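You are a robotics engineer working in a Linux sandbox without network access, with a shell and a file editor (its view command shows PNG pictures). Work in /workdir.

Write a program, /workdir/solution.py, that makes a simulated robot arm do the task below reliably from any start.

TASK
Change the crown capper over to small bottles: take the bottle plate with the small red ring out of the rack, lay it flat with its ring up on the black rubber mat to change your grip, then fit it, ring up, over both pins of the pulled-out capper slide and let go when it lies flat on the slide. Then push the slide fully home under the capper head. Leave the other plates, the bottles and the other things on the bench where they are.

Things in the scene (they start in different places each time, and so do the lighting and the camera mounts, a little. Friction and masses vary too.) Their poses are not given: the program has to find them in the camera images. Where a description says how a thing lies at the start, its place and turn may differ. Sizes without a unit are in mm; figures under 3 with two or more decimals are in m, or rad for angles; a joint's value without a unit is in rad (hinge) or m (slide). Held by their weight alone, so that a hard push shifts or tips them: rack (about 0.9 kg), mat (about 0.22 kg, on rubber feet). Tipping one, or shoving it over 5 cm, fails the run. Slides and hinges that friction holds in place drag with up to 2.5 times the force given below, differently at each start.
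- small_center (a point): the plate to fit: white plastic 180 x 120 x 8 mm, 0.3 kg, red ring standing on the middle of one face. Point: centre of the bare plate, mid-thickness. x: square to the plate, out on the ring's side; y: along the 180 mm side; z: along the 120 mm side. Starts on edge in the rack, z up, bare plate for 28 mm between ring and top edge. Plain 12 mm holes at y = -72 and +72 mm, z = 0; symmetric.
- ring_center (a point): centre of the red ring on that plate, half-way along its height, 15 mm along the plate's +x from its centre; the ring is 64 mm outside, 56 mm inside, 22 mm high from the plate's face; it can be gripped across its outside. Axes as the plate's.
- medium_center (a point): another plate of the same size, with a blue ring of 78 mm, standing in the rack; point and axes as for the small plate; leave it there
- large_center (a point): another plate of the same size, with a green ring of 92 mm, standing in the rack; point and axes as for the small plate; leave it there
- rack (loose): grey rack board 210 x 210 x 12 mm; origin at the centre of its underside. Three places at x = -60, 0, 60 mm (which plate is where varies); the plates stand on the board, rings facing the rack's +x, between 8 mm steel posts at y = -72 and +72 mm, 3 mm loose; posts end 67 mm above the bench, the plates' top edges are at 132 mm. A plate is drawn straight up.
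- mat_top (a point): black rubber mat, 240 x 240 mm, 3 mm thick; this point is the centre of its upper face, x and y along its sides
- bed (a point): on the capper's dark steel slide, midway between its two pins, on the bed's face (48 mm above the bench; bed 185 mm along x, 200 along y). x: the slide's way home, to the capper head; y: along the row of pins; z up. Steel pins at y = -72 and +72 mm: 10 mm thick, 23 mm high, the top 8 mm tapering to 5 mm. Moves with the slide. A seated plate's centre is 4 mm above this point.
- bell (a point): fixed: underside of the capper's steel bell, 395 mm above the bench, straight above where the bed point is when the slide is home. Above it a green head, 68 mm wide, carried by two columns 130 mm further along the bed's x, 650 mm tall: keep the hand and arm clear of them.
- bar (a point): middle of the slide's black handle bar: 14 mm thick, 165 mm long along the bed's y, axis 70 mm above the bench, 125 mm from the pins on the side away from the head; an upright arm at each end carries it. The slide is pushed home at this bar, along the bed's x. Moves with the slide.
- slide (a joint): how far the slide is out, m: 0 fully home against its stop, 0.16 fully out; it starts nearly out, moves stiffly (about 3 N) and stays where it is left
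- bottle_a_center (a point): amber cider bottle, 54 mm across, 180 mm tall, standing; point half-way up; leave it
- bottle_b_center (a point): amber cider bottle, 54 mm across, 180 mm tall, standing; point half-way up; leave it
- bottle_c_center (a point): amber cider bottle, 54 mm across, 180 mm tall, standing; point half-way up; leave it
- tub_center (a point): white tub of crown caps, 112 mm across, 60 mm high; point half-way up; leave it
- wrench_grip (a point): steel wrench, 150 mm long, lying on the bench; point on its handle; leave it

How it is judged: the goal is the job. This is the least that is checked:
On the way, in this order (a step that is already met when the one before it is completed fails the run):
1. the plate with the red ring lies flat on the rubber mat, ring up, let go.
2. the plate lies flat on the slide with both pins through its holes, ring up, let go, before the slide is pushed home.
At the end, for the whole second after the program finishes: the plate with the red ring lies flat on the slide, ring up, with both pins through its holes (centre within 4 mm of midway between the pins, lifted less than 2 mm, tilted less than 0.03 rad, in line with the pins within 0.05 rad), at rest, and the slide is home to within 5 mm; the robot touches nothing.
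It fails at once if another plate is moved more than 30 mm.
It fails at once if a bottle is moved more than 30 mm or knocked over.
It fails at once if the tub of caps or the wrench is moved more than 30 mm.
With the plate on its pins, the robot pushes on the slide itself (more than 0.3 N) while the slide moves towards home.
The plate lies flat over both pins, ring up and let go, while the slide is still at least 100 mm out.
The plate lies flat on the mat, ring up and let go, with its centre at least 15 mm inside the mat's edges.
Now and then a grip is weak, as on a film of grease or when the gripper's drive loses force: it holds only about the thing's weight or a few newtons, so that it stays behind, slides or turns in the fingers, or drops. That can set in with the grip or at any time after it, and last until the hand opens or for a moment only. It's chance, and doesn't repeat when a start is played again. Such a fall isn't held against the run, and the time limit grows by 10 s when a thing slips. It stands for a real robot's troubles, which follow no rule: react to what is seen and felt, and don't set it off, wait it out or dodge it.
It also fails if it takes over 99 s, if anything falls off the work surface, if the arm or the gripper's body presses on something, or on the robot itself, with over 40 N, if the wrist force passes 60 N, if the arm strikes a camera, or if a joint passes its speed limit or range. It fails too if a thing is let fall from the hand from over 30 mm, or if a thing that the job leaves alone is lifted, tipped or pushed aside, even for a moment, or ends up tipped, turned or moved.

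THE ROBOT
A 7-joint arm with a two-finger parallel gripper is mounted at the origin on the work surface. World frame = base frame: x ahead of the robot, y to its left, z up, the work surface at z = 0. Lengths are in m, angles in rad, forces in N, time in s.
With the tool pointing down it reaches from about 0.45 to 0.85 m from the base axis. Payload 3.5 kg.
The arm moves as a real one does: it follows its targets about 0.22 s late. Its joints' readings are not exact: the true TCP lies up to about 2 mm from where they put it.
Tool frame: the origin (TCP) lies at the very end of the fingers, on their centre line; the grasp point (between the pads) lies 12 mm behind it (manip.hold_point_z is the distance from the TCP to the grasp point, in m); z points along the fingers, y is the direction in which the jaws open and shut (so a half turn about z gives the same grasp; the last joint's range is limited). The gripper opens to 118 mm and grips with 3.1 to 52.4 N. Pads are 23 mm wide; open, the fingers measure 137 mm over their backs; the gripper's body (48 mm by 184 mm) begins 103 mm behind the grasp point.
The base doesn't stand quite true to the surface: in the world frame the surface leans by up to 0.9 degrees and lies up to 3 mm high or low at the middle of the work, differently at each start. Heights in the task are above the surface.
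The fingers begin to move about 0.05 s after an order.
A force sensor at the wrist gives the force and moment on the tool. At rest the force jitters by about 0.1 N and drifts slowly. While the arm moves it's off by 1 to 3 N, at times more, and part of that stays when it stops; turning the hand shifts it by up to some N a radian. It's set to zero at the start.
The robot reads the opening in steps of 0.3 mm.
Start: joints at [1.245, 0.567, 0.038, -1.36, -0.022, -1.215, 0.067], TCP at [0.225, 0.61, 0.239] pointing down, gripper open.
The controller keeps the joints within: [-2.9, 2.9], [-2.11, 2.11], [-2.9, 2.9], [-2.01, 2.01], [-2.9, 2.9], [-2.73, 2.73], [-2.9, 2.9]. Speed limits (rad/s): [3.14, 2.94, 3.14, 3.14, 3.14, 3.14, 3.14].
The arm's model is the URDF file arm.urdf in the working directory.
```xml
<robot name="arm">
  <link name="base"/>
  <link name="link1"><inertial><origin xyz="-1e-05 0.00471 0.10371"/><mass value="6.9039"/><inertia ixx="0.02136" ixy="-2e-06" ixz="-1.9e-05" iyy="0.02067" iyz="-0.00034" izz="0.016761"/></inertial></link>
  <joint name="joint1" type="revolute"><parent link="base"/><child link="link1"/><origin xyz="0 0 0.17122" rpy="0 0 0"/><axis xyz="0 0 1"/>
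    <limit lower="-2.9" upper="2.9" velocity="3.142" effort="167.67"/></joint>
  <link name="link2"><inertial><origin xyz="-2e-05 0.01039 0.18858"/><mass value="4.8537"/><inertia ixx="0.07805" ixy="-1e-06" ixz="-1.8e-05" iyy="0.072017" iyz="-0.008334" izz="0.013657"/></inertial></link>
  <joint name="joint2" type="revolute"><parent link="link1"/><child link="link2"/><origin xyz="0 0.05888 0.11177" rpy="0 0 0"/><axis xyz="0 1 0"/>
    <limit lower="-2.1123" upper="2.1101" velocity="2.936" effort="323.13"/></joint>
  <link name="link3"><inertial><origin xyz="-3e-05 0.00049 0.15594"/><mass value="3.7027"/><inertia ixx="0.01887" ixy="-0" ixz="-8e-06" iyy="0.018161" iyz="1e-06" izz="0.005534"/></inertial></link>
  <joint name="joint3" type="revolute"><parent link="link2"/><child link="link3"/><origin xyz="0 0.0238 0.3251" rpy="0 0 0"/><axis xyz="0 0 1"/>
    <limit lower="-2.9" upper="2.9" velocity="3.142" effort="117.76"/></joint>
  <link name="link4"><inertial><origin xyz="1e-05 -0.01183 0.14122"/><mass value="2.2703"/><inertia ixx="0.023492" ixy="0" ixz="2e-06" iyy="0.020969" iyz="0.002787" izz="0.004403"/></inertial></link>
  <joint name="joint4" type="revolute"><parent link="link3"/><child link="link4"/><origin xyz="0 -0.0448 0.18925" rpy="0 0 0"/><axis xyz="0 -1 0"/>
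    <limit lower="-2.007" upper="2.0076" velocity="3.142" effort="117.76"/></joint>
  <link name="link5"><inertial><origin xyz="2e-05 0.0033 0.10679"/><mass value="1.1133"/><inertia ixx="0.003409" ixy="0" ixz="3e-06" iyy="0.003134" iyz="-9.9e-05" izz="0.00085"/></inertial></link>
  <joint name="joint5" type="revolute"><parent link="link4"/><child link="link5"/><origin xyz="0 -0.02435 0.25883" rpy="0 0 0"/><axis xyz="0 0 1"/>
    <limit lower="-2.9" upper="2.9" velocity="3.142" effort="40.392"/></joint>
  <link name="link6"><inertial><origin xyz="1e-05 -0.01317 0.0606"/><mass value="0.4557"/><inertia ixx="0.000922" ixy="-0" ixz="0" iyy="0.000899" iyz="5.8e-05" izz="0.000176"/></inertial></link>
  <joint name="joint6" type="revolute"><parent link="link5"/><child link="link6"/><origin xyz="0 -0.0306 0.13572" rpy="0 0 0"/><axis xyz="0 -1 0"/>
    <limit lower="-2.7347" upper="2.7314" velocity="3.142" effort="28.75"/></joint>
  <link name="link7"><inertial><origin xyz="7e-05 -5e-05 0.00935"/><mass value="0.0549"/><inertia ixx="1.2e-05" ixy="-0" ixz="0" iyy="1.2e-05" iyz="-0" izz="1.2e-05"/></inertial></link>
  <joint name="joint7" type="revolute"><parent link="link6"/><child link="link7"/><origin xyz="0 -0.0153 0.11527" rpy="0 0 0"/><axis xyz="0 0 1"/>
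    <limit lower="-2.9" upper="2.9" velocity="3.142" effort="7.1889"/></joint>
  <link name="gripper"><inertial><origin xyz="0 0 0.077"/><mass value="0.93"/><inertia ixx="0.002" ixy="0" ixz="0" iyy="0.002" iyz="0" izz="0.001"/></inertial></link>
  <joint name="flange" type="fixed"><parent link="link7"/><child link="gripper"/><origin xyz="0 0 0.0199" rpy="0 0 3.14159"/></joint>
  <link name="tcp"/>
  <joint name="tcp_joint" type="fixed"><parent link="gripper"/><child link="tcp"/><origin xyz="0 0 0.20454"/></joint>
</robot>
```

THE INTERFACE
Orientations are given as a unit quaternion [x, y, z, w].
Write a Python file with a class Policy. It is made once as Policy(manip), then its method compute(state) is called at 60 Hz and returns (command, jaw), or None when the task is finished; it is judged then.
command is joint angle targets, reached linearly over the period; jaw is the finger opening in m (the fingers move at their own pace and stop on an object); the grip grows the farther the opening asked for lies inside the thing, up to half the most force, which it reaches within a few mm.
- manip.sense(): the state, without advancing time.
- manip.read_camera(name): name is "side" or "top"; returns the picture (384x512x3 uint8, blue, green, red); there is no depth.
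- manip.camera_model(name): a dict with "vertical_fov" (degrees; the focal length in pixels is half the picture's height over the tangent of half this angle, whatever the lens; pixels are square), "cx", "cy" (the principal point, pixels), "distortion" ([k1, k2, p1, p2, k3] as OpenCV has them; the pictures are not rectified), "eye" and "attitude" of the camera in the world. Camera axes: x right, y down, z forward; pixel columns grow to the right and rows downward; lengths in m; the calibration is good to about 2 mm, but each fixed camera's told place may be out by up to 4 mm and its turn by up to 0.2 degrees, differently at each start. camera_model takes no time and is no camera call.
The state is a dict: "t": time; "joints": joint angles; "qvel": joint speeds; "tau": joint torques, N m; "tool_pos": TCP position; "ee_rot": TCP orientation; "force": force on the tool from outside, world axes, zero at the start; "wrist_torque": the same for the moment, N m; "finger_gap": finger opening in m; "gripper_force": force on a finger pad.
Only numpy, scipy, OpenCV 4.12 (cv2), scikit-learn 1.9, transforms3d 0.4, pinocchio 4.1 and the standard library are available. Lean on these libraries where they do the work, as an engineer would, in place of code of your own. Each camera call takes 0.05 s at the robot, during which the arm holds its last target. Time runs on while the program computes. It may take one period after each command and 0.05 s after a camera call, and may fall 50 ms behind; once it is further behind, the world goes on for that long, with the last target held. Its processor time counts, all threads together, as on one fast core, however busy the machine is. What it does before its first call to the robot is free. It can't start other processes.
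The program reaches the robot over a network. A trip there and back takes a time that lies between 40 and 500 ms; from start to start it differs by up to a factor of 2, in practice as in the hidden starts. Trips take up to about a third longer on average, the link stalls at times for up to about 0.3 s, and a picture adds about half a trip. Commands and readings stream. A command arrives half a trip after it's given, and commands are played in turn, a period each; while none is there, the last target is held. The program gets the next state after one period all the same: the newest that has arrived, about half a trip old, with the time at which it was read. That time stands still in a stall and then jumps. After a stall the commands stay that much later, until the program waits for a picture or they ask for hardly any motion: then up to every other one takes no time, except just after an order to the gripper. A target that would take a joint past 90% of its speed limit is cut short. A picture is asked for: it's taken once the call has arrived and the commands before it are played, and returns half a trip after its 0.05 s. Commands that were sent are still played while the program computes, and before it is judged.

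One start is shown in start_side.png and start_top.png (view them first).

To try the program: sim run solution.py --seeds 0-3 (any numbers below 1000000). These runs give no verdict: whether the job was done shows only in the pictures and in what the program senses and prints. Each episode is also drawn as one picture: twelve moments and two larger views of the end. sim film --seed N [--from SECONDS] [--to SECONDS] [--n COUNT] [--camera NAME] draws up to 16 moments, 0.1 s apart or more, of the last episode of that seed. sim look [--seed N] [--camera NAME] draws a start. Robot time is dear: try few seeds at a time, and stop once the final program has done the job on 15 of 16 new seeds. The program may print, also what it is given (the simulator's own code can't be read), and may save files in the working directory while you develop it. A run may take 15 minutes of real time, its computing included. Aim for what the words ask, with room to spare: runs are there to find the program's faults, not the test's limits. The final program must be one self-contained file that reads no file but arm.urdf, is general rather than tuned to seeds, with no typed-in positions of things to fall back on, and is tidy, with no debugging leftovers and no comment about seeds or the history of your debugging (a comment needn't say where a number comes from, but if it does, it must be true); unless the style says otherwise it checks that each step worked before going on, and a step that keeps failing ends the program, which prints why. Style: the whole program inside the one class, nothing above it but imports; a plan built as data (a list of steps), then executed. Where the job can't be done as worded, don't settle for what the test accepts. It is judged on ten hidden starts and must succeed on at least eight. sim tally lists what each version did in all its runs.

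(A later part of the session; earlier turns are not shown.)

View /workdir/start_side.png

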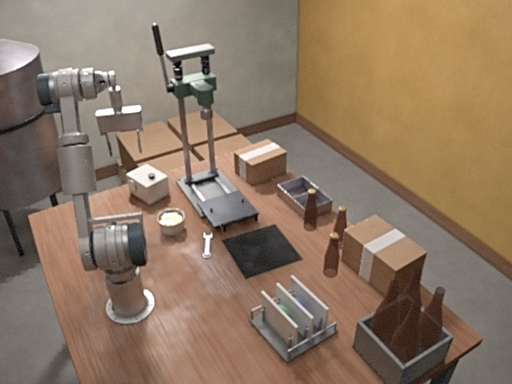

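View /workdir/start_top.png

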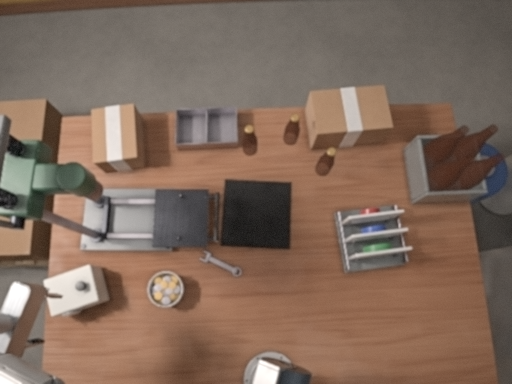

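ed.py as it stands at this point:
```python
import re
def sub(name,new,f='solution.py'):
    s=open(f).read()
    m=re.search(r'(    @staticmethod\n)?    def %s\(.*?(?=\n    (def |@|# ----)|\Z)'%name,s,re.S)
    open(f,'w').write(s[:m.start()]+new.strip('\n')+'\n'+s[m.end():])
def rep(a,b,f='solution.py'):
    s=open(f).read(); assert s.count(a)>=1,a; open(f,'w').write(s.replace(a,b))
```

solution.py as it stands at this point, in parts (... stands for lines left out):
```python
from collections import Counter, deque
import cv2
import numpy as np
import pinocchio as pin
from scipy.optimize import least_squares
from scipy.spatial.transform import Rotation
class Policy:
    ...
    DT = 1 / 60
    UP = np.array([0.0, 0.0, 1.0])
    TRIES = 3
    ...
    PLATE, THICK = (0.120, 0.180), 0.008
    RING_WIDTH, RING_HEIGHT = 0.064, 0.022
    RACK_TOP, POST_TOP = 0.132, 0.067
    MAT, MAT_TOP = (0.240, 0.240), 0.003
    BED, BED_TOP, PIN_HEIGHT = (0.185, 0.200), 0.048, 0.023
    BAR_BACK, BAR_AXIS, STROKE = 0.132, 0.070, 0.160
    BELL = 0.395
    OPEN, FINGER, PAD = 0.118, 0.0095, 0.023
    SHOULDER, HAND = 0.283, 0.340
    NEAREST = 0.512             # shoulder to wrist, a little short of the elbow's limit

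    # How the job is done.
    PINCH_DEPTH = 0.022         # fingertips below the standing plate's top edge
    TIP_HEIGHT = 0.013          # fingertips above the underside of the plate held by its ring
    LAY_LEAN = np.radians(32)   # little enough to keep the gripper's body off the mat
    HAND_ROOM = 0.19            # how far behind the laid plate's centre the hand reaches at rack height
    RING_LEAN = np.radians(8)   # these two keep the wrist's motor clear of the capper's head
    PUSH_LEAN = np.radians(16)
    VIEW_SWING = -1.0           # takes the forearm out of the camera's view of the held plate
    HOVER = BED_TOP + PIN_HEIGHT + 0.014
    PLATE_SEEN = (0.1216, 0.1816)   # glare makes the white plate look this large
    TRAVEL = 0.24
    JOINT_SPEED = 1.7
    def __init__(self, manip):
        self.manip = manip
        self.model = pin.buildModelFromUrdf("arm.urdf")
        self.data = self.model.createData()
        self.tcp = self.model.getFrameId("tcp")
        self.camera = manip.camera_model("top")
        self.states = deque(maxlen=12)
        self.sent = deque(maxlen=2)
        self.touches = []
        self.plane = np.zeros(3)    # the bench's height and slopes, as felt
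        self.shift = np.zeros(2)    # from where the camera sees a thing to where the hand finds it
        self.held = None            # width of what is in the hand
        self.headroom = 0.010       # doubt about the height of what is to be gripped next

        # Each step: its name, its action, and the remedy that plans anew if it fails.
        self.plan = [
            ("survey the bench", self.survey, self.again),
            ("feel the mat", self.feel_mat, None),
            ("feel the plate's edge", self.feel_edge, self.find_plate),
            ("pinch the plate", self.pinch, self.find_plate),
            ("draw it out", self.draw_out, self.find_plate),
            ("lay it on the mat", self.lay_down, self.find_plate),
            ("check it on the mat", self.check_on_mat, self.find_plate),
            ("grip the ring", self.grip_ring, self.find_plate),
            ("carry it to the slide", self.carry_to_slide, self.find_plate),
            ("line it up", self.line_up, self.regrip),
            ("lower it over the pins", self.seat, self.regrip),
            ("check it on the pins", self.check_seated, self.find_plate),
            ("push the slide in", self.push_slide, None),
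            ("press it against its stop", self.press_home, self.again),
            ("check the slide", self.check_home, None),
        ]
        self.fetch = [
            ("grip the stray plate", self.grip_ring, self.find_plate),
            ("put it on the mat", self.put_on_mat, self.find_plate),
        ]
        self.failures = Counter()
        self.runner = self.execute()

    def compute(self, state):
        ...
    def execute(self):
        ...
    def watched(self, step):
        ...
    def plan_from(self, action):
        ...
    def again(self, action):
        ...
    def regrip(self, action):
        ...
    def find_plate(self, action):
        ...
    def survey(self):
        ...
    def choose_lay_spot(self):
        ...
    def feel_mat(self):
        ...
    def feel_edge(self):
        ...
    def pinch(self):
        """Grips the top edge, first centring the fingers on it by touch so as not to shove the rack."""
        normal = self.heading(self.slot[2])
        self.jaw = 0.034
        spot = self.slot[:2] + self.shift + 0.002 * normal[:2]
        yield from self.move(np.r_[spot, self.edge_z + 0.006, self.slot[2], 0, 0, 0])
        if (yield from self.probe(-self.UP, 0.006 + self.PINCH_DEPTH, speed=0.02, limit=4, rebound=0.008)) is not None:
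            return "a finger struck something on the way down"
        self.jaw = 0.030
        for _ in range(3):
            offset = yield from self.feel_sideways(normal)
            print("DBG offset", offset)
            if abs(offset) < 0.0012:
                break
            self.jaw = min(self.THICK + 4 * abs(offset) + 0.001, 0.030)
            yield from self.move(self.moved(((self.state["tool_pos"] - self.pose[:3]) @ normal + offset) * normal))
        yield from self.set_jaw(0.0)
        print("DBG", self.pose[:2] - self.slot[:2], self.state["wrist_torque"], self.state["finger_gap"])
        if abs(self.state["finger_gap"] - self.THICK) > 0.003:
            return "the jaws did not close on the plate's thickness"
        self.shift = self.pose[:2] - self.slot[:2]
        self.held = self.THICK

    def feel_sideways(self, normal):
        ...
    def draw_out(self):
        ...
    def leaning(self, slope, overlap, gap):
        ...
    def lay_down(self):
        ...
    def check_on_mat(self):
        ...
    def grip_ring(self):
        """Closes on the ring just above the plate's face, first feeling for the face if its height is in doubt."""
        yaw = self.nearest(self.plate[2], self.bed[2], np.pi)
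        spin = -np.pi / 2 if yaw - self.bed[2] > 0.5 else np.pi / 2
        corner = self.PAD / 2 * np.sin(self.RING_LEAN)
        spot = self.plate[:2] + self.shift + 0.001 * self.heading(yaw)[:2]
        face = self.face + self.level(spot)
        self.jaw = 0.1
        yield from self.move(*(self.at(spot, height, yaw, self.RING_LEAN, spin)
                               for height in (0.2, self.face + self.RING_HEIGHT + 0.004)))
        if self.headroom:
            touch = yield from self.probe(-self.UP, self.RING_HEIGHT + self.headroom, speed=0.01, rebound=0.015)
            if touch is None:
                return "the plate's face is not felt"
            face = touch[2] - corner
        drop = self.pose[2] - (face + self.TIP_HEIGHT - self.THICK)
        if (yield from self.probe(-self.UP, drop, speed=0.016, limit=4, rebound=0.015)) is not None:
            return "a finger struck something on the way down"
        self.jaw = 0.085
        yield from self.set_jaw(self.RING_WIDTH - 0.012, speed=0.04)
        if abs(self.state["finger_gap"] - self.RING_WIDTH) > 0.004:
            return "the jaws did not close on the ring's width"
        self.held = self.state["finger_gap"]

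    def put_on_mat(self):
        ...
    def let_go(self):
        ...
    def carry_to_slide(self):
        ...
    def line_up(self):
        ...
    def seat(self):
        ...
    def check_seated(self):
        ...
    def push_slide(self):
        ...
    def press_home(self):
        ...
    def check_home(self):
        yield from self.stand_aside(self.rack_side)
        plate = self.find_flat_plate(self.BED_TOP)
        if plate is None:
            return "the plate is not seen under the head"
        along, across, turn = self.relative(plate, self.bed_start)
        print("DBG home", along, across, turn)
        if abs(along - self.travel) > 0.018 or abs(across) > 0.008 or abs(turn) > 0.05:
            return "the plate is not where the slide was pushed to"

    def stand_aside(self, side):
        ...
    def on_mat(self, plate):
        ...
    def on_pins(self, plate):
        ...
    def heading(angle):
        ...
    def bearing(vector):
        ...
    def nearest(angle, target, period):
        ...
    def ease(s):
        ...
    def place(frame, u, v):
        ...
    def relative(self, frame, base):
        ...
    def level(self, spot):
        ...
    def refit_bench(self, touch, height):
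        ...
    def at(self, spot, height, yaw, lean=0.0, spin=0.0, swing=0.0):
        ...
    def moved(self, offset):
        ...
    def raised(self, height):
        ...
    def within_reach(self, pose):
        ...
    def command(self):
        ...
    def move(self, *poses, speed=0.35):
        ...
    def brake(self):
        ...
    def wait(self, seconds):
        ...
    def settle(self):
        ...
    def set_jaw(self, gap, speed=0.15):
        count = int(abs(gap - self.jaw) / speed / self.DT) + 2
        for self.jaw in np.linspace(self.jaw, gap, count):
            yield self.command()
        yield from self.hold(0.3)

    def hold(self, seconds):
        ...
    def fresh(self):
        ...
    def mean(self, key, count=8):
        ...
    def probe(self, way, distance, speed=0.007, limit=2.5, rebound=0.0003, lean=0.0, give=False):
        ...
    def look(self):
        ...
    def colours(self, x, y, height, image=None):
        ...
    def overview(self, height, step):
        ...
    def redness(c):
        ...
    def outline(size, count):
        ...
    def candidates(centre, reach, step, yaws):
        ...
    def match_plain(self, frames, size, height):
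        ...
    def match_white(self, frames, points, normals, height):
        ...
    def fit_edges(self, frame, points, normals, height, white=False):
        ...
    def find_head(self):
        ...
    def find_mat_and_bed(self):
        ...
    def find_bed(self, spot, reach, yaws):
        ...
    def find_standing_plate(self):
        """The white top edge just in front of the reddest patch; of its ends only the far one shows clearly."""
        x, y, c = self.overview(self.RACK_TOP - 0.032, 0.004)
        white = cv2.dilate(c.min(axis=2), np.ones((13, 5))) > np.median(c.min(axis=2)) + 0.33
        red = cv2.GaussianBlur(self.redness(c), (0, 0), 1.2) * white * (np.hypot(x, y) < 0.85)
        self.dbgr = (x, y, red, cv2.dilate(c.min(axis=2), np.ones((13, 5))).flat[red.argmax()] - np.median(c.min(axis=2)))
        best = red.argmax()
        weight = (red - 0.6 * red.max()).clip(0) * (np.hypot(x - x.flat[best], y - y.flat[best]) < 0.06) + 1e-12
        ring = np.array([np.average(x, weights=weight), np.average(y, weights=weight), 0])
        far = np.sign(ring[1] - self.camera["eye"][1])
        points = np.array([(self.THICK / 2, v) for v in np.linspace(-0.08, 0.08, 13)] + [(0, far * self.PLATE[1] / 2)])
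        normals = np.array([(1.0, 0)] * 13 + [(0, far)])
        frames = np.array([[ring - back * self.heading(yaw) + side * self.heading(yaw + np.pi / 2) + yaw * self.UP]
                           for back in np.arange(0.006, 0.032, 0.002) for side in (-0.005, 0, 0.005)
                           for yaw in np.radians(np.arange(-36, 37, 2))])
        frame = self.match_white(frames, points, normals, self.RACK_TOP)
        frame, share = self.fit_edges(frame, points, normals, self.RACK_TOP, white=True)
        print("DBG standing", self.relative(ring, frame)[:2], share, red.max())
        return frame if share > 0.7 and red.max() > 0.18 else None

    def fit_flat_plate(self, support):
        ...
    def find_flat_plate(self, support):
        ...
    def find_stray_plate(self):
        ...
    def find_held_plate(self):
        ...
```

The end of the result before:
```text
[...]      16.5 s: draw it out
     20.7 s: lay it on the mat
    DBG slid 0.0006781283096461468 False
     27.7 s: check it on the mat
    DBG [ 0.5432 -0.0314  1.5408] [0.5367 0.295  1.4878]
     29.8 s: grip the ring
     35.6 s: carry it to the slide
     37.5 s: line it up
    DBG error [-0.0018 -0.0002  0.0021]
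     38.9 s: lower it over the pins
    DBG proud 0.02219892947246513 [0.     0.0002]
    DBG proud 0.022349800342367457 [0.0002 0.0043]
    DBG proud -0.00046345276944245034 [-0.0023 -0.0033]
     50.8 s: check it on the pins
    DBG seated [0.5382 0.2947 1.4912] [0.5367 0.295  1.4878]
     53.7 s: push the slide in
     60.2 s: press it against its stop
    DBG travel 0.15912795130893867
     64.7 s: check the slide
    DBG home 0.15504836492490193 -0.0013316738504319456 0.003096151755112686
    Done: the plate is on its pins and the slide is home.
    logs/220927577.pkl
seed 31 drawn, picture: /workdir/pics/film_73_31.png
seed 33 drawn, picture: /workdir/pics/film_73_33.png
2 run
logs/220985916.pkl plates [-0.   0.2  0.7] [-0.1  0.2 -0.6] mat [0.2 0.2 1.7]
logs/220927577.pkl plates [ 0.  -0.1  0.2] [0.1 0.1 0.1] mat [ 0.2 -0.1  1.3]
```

```bash
cd /workdir; python3 - <<'E'
from ed import *
import re
s=open('solution.py').read()
s=''.join(l for l in s.splitlines(True) if 'DBG' not in l and 'self.dbg' not in l)
open('solution.py','w').write(s)
rep('''            return "the jaws did not close on the plate's thickness"''','''            yield from self.set_jaw(0.030)
            return "the jaws did not close on the plate's thickness"''')
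rep('''            return "the jaws did not close on the ring's width"''','''            yield from self.set_jaw(0.1)
            return "the jaws did not close on the ring's width"''')
rep('''        if abs(along - self.travel) > 0.018 or abs(across) > 0.008 or abs(turn) > 0.05:
''','''        if abs(along - self.travel) > 0.018 or abs(across) > 0.008 or abs(turn) > 0.05:
''')
rep('''            return "the plate is not where the slide was pushed to"
''','''            return "the plate is not where the slide was pushed to"
        print(f"The slide went {along * 1000:.0f} mm to its stop, with the plate on it.")
''')
rep("        for self.jaw in np.linspace(self.jaw, gap, count):\n","        for jaw in np.linspace(self.jaw, gap, count):\n            self.jaw = jaw\n")
rep("# little enough to keep the gripper's body off the mat","# from upright; small enough to keep the gripper's body off the mat")
rep('''        self.headroom = 0.010       # doubt about the height of what is to be gripped next
''','''        self.headroom = 0.010       # doubt about the height of what is to be gripped next
        self.failures = Counter()
''')
rep("        ]\n        self.failures = Counter()\n","        ]\n")
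rep('''        self.fetch = [
''','''        # Extra steps that bring a plate lying elsewhere to the mat.
        self.fetch = [
''')
rep('''        white = cv2.dilate(''','''        near_white = cv2.dilate(''');rep("* white * (np","* near_white * (np")
E
grep -n -i "dbg\|seed" solution.py; awk 'length>125{print FILENAME": "FNR}' solution.py; python3 -m pyflakes solution.py 2>/dev/null; sed -n 1,400p solution.py; sim run solution.py --seeds 200-203
```

```text
from collections import Counter, deque

import cv2
import numpy as np
import pinocchio as pin
from scipy.optimize import least_squares
from scipy.spatial.transform import Rotation


class Policy:
    """Changes the capper over to the plate with the red ring.

    A frame is (x, y, yaw) of a thing as the top camera sees it. A flat plate's frame has x along
    its short side; a standing plate's has x on the ring's side. Heights are above the bench.

    A pose of the hand is (x, y, z, yaw, lean, spin, swing): the fingers point down, leaning
    towards the heading `yaw`; the jaws open along that heading, turned by `spin`; `swing` is
    joint 3, which sets the elbow.

    Steps are generators of robot commands. They return None, or the reason why they failed.
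    """

    DT = 1 / 60
    UP = np.array([0.0, 0.0, 1.0])
    TRIES = 3

    # Sizes of the things and of the robot.
    PLATE, THICK = (0.120, 0.180), 0.008
    RING_WIDTH, RING_HEIGHT = 0.064, 0.022
    RACK_TOP, POST_TOP = 0.132, 0.067
    MAT, MAT_TOP = (0.240, 0.240), 0.003
    BED, BED_TOP, PIN_HEIGHT = (0.185, 0.200), 0.048, 0.023
    BAR_BACK, BAR_AXIS, STROKE = 0.132, 0.070, 0.160
    BELL = 0.395
    OPEN, FINGER, PAD = 0.118, 0.0095, 0.023
    SHOULDER, HAND = 0.283, 0.340
    NEAREST = 0.512             # shoulder to wrist, a little short of the elbow's limit

    # How the job is done.
    PINCH_DEPTH = 0.022         # fingertips below the standing plate's top edge
    TIP_HEIGHT = 0.013          # fingertips above the underside of the plate held by its ring
    LAY_LEAN = np.radians(32)   # from upright; small enough to keep the gripper's body off the mat
    HAND_ROOM = 0.19            # how far behind the laid plate's centre the hand reaches at rack height
    RING_LEAN = np.radians(8)   # these two keep the wrist's motor clear of the capper's head
    PUSH_LEAN = np.radians(16)
    VIEW_SWING = -1.0           # takes the forearm out of the camera's view of the held plate
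    HOVER = BED_TOP + PIN_HEIGHT + 0.014
    PLATE_SEEN = (0.1216, 0.1816)   # glare makes the white plate look this large
    TRAVEL = 0.24
    JOINT_SPEED = 1.7

    def __init__(self, manip):
        self.manip = manip
        self.model = pin.buildModelFromUrdf("arm.urdf")
        self.data = self.model.createData()
        self.tcp = self.model.getFrameId("tcp")
        self.camera = manip.camera_model("top")
        self.states = deque(maxlen=12)
        self.sent = deque(maxlen=2)
        self.touches = []
        self.plane = np.zeros(3)    # the bench's height and slopes, as felt
        self.shift = np.zeros(2)    # from where the camera sees a thing to where the hand finds it
        self.held = None            # width of what is in the hand
        self.headroom = 0.010       # doubt about the height of what is to be gripped next
        self.failures = Counter()

        # Each step: its name, its action, and the remedy that plans anew if it fails.
        self.plan = [
            ("survey the bench", self.survey, self.again),
            ("feel the mat", self.feel_mat, None),
            ("feel the plate's edge", self.feel_edge, self.find_plate),
            ("pinch the plate", self.pinch, self.find_plate),
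            ("draw it out", self.draw_out, self.find_plate),
            ("lay it on the mat", self.lay_down, self.find_plate),
            ("check it on the mat", self.check_on_mat, self.find_plate),
            ("grip the ring", self.grip_ring, self.find_plate),
            ("carry it to the slide", self.carry_to_slide, self.find_plate),
            ("line it up", self.line_up, self.regrip),
            ("lower it over the pins", self.seat, self.regrip),
            ("check it on the pins", self.check_seated, self.find_plate),
            ("push the slide in", self.push_slide, None),
            ("press it against its stop", self.press_home, self.again),
            ("check the slide", self.check_home, None),
        ]
        # Extra steps that bring a plate lying elsewhere to the mat.
        self.fetch = [
            ("grip the stray plate", self.grip_ring, self.find_plate),
            ("put it on the mat", self.put_on_mat, self.find_plate),
        ]
        self.runner = self.execute()

    def compute(self, state):
        self.state = state
        self.states.append(state)
        return next(self.runner, None)

    # ---- running the plan

    def execute(self):
        self.q = np.array(self.state["joints"])
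        self.jaw = self.OPEN
        across = Rotation.from_quat(self.state["ee_rot"]).as_matrix()[:, 0]
        self.pose = np.r_[self.state["tool_pos"], self.bearing(across) + np.pi / 2, 0, 0, self.q[2]]
        steps = list(self.plan)
        while steps:
            name, action, remedy = steps.pop(0)
            print(f"{self.state['t']:5.1f} s: {name}")
            why = yield from self.watched(action())
            if why:
                self.failures[action] += 1
                print(f"{self.state['t']:5.1f} s: could not {name}: {why}")
                if remedy is None or self.failures[action] >= self.TRIES:
                    print("Giving up.")
                    return
                steps = yield from remedy(action)
                if steps is None:
                    print("Giving up: the plate is not seen standing, nor lying with its ring up.")
                    return
        print("Done: the plate is on its pins and the slide is home.")

    def watched(self, step):
        """Runs a step, and breaks it off if the jaws close on nothing."""
        while self.held is None or self.state["finger_gap"] > self.held - 0.005:
            try:
                yield next(step)
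            except StopIteration as end:
                return end.value
        self.held = None
        yield from self.brake()
        return "the plate slipped out of the fingers"

    def plan_from(self, action):
        return self.plan[[step[1] for step in self.plan].index(action):]

    # ---- remedies: each returns the steps to go on with

    def again(self, action):
        yield from self.wait(0.2)
        return self.plan_from(action)

    def regrip(self, action):
        if self.held is None:
            return (yield from self.find_plate(action))
        return self.fetch[1:] + self.plan_from(self.check_on_mat)

    def find_plate(self, action):
        """Looks from either side for the plate, and goes on from wherever it is."""
        sides = [self.rack_side, -self.rack_side]
        if action in (self.feel_edge, self.pinch, self.draw_out):
            sides.reverse()
        for side in sides:
            yield from self.stand_aside(side)
            plate, face = self.find_stray_plate()
            if plate is not None:
                self.plate, self.face, self.headroom = plate, face, 0.022
                if face < 0.02 and self.on_mat(plate):
                    return self.plan_from(self.check_on_mat)
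                if action != self.check_seated and self.on_pins(self.find_flat_plate(self.BED_TOP)):
                    return self.plan_from(self.check_seated)
                return self.fetch + self.plan_from(self.check_on_mat)
            slot = self.find_standing_plate()
            if slot is not None:
                self.headroom = 0.010 if np.linalg.norm(slot[:2] - self.slot[:2]) < 0.008 else 0.06
                self.slot = slot
                return self.plan_from(self.feel_edge)
        return None

    # ---- steps

    def survey(self):
        yield from self.look()
        self.head = self.find_head()
        self.mat, self.bed = self.find_mat_and_bed()
        self.slot = self.find_standing_plate()
        for name, frame in (("mat", self.mat), ("slide", self.bed), ("plate with the red ring", self.slot)):
            if frame is None:
                return f"the {name} is not seen"
        self.bed_start = self.bed
        self.rack_side = np.sign(self.bearing(self.slot) - self.bearing(self.mat))
        self.choose_lay_spot()

    def choose_lay_spot(self):
        """As near the mat's middle as leaves room for the plate's foot short of the slide's handle,
        which may overhang the mat, and for the leaning hand short of the rack."""
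        self.lay_yaw = self.nearest(self.mat[2], self.bearing(self.mat - self.slot), np.pi / 2)
        ahead, base = self.heading(self.lay_yaw)[:2], np.r_[self.mat[:2], self.lay_yaw]
        handle = min((self.place(self.bed, -self.BAR_BACK, v) - base[:2]) @ ahead for v in (-0.09, 0.09))
        rack = max((self.place(self.slot, u, v) - base[:2]) @ ahead for u in (-0.09, 0.09) for v in (-0.09, 0.09))
        most, least = handle - self.PLATE[0] / 2, rack + self.HAND_ROOM
        margin = min(0.035, (most - least) / 2)
        spot = base[:2] + np.clip(np.clip(0, least + margin, most - margin), -0.06, 0.06) * ahead
        wrist = spot - self.HAND * np.sin(self.RING_LEAN) * ahead
        self.lay_spot = spot + max(0, self.NEAREST - np.linalg.norm(wrist)) * self.heading(self.bearing(wrist))[:2]

    def feel_mat(self):
        self.jaw = 0.0
        inside = [self.at(0.46 * self.heading(self.bearing(spot)), self.TRAVEL, self.bearing(spot) + np.pi / 2)
                  for spot in (self.pose, self.head)]
        spot = self.lay_spot + 0.015 * self.heading(self.bearing(self.lay_spot))[:2]
        yield from self.move(*inside, self.at(spot, 0.16, self.lay_yaw),
                             self.at(spot, self.MAT_TOP + 0.010, self.lay_yaw))
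        touch = yield from self.probe(-self.UP, 0.022, rebound=0.008)
        if touch is None:
            return "nothing is felt where the mat should be"
        self.refit_bench(touch, self.MAT_TOP)

    def feel_edge(self):
        """Finds the height of the standing plate's top edge with shut fingers."""
        self.jaw = 0.0
        spot, yaw = self.slot[:2] + self.shift, self.slot[2]
        above = self.RACK_TOP + self.headroom
        yield from self.move(self.raised(above + 0.05), self.at(spot, above + 0.05, yaw), self.at(spot, above, yaw))
        touch = yield from self.probe(-self.UP, self.headroom + 0.022, rebound=0.004)
        if touch is None:
            return "nothing is felt where the edge should be"
        if len(self.touches) < 2:
            self.refit_bench(touch, self.RACK_TOP)
            slot = self.find_standing_plate()
            self.slot = self.slot if slot is None else slot
        self.edge_z = touch[2]
        yield from self.move(self.moved(0.010 * self.UP))
        yield from self.hold(0.2)

    def pinch(self):
        """Grips the top edge, first centring the fingers on it by touch so as not to shove the rack."""
        normal = self.heading(self.slot[2])
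        self.jaw = 0.034
        spot = self.slot[:2] + self.shift + 0.002 * normal[:2]
        yield from self.move(np.r_[spot, self.edge_z + 0.006, self.slot[2], 0, 0, 0])
        if (yield from self.probe(-self.UP, 0.006 + self.PINCH_DEPTH, speed=0.02, limit=4, rebound=0.008)) is not None:
            return "a finger struck something on the way down"
        self.jaw = 0.030
        for _ in range(3):
            offset = yield from self.feel_sideways(normal)
            if abs(offset) < 0.0012:
                break
            self.jaw = min(self.THICK + 4 * abs(offset) + 0.001, 0.030)
            yield from self.move(self.moved(((self.state["tool_pos"] - self.pose[:3]) @ normal + offset) * normal))
        yield from self.set_jaw(0.0)
        if abs(self.state["finger_gap"] - self.THICK) > 0.003:
            yield from self.set_jaw(0.030)
            return "the jaws did not close on the plate's thickness"
        self.shift = self.pose[:2] - self.slot[:2]
        self.held = self.THICK

    def feel_sideways(self, normal):
        """Closes slowly; returns how far along `normal` the plate stands from midway between the fingers.

        The opening at a pad's first touch gives the distance, and the wrist's moment the side.
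        """
        yield from self.settle()
        free = deque((state["wrist_torque"] for state in self.states), maxlen=30)
        until = self.state["t"] + 4
        while self.state["gripper_force"] < 0.005:
            if self.state["finger_gap"] < self.THICK + 0.002 or self.state["t"] > until:
                return 0.0
            free.append(self.state["wrist_torque"])
            if self.fresh():
                self.jaw = max(self.jaw - 0.014 * self.DT, self.THICK + 0.0005)
            yield self.command()
        slack = max(0.0, self.state["finger_gap"] - self.THICK)
        touching = []
        for _ in range(24):
            yield self.command()
            touching.append(self.state["wrist_torque"])
        side = np.cross(self.UP, np.mean(touching, axis=0) - np.mean(free, axis=0)) @ normal
        return np.sign(side) * slack / 2

    def draw_out(self):
        """Straight up past the posts, lengthwise out from between its neighbours, and over the mat, leaning."""
        yield from self.move(self.moved((self.POST_TOP + 0.008) * self.UP), speed=0.06)
        yield from self.wait(0.2)
        along = self.heading(self.nearest(self.slot[2] + np.pi / 2, self.lay_yaw, np.pi))
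        self.foot = np.r_[self.lay_spot + self.PLATE[0] / 2 * self.heading(self.lay_yaw)[:2],
                          self.level(self.lay_spot) + self.MAT_TOP]
        above = self.leaning(np.pi / 2 - self.LAY_LEAN, self.PINCH_DEPTH, self.THICK)
        above[2] += 0.075
        yield from self.move(self.within_reach(self.moved(0.20 * along)), self.within_reach(above))

    def leaning(self, slope, overlap, gap):
        """The pose in which the plate, its foot on the mat, rests `overlap` up the lower finger."""
        ahead = self.heading(self.lay_yaw)
        fingers = np.sin(self.LAY_LEAN) * ahead - np.cos(self.LAY_LEAN) * self.UP
        across = np.cos(self.LAY_LEAN) * ahead + np.sin(self.LAY_LEAN) * self.UP
        edge = self.foot + self.PLATE[0] * (np.sin(slope) * self.UP - np.cos(slope) * ahead)
        return np.r_[edge + overlap * fingers + gap / 2 * across, self.lay_yaw, self.LAY_LEAN, 0, 0]

    def lay_down(self):
        """Sets the plate's foot on the mat, opens, and lets it down on the lower finger like a lid."""
        steep, ahead = np.pi / 2 - self.LAY_LEAN, self.heading(self.lay_yaw)
        expected = self.leaning(steep, self.PINCH_DEPTH, self.THICK)
        yield from self.move(expected + [0, 0, 0.03, 0, 0, 0, 0])
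        touch = yield from self.probe(-self.UP, 0.04, speed=0.014)
        self.held = None
        slid = 0.0 if touch is None else np.clip((touch[2] - expected[2]) / np.cos(self.LAY_LEAN), 0, 0.016)
        self.foot += slid * np.sin(self.LAY_LEAN) * ahead
        first, last = self.PINCH_DEPTH - slid, 0.007
        flat = np.arcsin((0.004 + self.FINGER * np.sin(self.LAY_LEAN) + last * np.cos(self.LAY_LEAN)) / self.PLATE[0])
        offset = self.pose - self.leaning(steep, first, self.THICK)
        gaps = deque([self.THICK] * 10)     # the fingers answer sooner than the arm
        for s in self.ease(np.linspace(0, 1, int(2.6 / self.DT))):
            gaps.append(self.THICK + min(1, s / 0.8) * (self.OPEN - self.THICK))
            self.pose = self.leaning(steep + s * (flat - steep), first + s * (last - first), gaps[-1]) + (1 - s) * offset
            self.jaw = gaps.popleft()
            yield self.command()
        yield from self.move(self.moved(-0.014 * ahead), speed=0.03)

    def check_on_mat(self):
        yield from self.stand_aside(self.rack_side)
        self.plate, self.face, self.headroom = self.find_flat_plate(self.MAT_TOP), self.MAT_TOP + self.THICK, 0.0
        if not self.on_mat(self.plate):
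            return "it is not seen lying on the mat with its ring up"
        bed = self.find_bed(self.bed, 0.018, [self.bed[2]])
        self.bed = self.bed if bed is None else bed

    def grip_ring(self):
        """Closes on the ring just above the plate's face, first feeling for the face if its height is in doubt."""
        yaw = self.nearest(self.plate[2], self.bed[2], np.pi)
        spin = -np.pi / 2 if yaw - self.bed[2] > 0.5 else np.pi / 2
        corner = self.PAD / 2 * np.sin(self.RING_LEAN)
        spot = self.plate[:2] + self.shift + 0.001 * self.heading(yaw)[:2]
        face = self.face + self.level(spot)
        self.jaw = 0.1
        yield from self.move(*(self.at(spot, height, yaw, self.RING_LEAN, spin)
                               for height in (0.2, self.face + self.RING_HEIGHT + 0.004)))
        if self.headroom:
            touch = yield from self.probe(-self.UP, self.RING_HEIGHT + self.headroom, speed=0.01, rebound=0.015)
            if touch is None:
                return "the plate's face is not felt"
            face = touch[2] - corner
        drop = self.pose[2] - (face + self.TIP_HEIGHT - self.THICK)
        if (yield from self.probe(-self.UP, drop, speed=0.016, limit=4, rebound=0.015)) is not None:
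            return "a finger struck something on the way down"
        self.jaw = 0.085
        yield from self.set_jaw(self.RING_WIDTH - 0.012, speed=0.04)
        if abs(self.state["finger_gap"] - self.RING_WIDTH) > 0.004:
            yield from self.set_jaw(0.1)
            return "the jaws did not close on the ring's width"
        self.held = self.state["finger_gap"]

    def put_on_mat(self):
        high = self.HOVER + self.TIP_HEIGHT + 0.07
        spot = self.lay_spot + self.shift
        yield from self.move(self.raised(high), *(self.at(spot, height, self.lay_yaw, self.RING_LEAN, self.pose[5])
                                                  for height in (high, self.MAT_TOP + self.TIP_HEIGHT + 0.022)))
        yield from self.probe(-self.UP, 0.03, limit=4)
        yield from self.let_go()

    def let_go(self):
        self.held = None
        yield from self.set_jaw(self.RING_WIDTH + 0.008)

    def carry_to_slide(self):
        low = self.HOVER + self.TIP_HEIGHT
        spot = self.bed[:2] + self.shift + 0.001 * self.heading(self.bed[2])[:2]
        yield from self.move(self.raised(low + 0.02),
                             *(self.at(spot, height, self.bed[2], self.RING_LEAN, self.pose[5], self.VIEW_SWING)
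                               for height in (low + 0.02, low)), speed=0.3)

    def line_up(self):
        """Compares plate and slide in the same camera, so that its calibration drops out."""
        for _ in range(4):
            yield from self.settle()
            yield from self.look()
            plate = self.find_held_plate()
            if plate is None:
                return "the plate is not seen over the slide"
            error = self.bed - plate
            target = np.r_[self.state["tool_pos"][:2] + error[:2], self.pose[2], self.pose[3] + error[2], self.pose[4:]]
            yield from self.move(target)
            if np.hypot(*error[:2]) < 0.002 and abs(error[2]) < 0.02:
                return None
        return "the plate does not come into line with the pins"

    def seat(self):
        """Lowers the plate until it lies on the slide; if it lands on the pins' tips, tries around that spot."""
        centre = self.pose[:2].copy()
        around = [0.0035 * self.heading(self.bed[2] + turn * np.pi / 2)[:2] for turn in (0, 2, 1, 3)]
        for offset in [np.zeros(2)] + around:
            yield from self.move(np.r_[centre + offset, self.pose[2:]])
            drop = self.pose[2] - self.level(centre) - self.TIP_HEIGHT - self.BED_TOP + 0.012
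            touch = yield from self.probe(-self.UP, drop, speed=0.009, limit=7, give=True)
            if touch is None:
                return "the slide is not felt"
            proud = touch[2] - self.level(centre) - self.TIP_HEIGHT - self.BED_TOP
            if proud < self.PIN_HEIGHT / 2:
                yield from self.wait(0.2)
                yield from self.let_go()
                return None
            yield from self.move(self.moved(0.009 * self.UP))
        return f"it stops {proud * 1000:.0f} mm above the slide"

    def check_seated(self):
        yield from self.stand_aside(self.rack_side)
        self.plate = self.find_flat_plate(self.BED_TOP)
        if not self.on_pins(self.plate):
            return "it is not seen lying over both pins"

    def push_slide(self):
        """Pushes the bar with shut fingers most of the way home, leaning away from the head as it nears."""
seed 200: ran (63.84 s, 0.13 s of it while the program computed)
  peaks (forces smoothed over 0.04 s; joint_speed as a share of its limit): {'wrist_N': 22.7, 'joint_speed': 0.54}
  printed:
      0.0 s: survey the bench
      0.3 s: feel the mat
      5.5 s: feel the plate's edge
     11.0 s: pinch the plate
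     16.3 s: draw it out
     20.5 s: lay it on the mat
     27.5 s: check it on the mat
     29.5 s: grip the ring
     35.3 s: carry it to the slide
     37.2 s: line it up
     38.3 s: lower it over the pins
     44.2 s: check it on the pins
     47.0 s: push the slide in
     53.5 s: press it against its stop
     59.7 s: check the slide
    The slide went 153 mm to its stop, with the plate on it.
    Done: the plate is on its pins and the slide is home.
seed 201: ran (64.71 s, 0.15 s of it while the program computed)
  peaks (forces smoothed over 0.04 s; joint_speed as a share of its limit): {'wrist_N': 20.44, 'joint_speed': 0.54}
  printed:
      0.0 s: survey the bench
      0.3 s: feel the mat
      6.5 s: feel the plate's edge
     12.4 s: pinch the plate
     17.4 s: draw it out
     21.4 s: lay it on the mat
     28.3 s: check it on the mat
     30.4 s: grip the ring
     36.2 s: carry it to the slide
     38.0 s: line it up
     40.5 s: lower it over the pins
     46.6 s: check it on the pins
     49.4 s: push the slide in
     56.0 s: press it against its stop
     60.5 s: check the slide
    The slide went 155 mm to its stop, with the plate on it.
    Done: the plate is on its pins and the slide is home.
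seed 202: ran (64.35 s, 0.22 s of it while the program computed)
  peaks (forces smoothed over 0.04 s; joint_speed as a share of its limit): {'wrist_N': 23.24, 'joint_speed': 0.54}
  printed:
      0.0 s: survey the bench
      0.4 s: feel the mat
      6.2 s: feel the plate's edge
     11.8 s: pinch the plate
     18.5 s: draw it out
     22.6 s: lay it on the mat
     29.6 s: check it on the mat
     31.7 s: grip the ring
     37.5 s: carry it to the slide
     39.4 s: line it up
     40.8 s: lower it over the pins
     46.6 s: check it on the pins
     49.5 s: push the slide in
     56.0 s: press it against its stop
     60.1 s: check the slide
    The slide went 150 mm to its stop, with the plate on it.
    Done: the plate is on its pins and the slide is home.
seed 203: ran (64.42 s, 0.12 s of it while the program computed)
  peaks (forces smoothed over 0.04 s; joint_speed as a share of its limit): {'wrist_N': 21.75, 'joint_speed': 0.54}
  printed:
      0.0 s: survey the bench
      0.4 s: feel the mat
      5.3 s: feel the plate's edge
     10.2 s: pinch the plate
     17.0 s: draw it out
     20.9 s: lay it on the mat
     27.9 s: check it on the mat
     29.9 s: grip the ring
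     35.8 s: carry it to the slide
     37.7 s: line it up
     40.0 s: lower it over the pins
     46.1 s: check it on the pins
     48.8 s: push the slide in
     55.0 s: press it against its stop
     60.5 s: check the slide
    The slide went 150 mm to its stop, with the plate on it.
    Done: the plate is on its pins and the slide is home.
seed 200 drawn, picture: /workdir/pics/film_77_200.png
seed 201 drawn, picture: /workdir/pics/film_77_201.png
seed 202 drawn, picture: /workdir/pics/film_77_202.png
seed 203 drawn, picture: /workdir/pics/film_77_203.png
4 run
```

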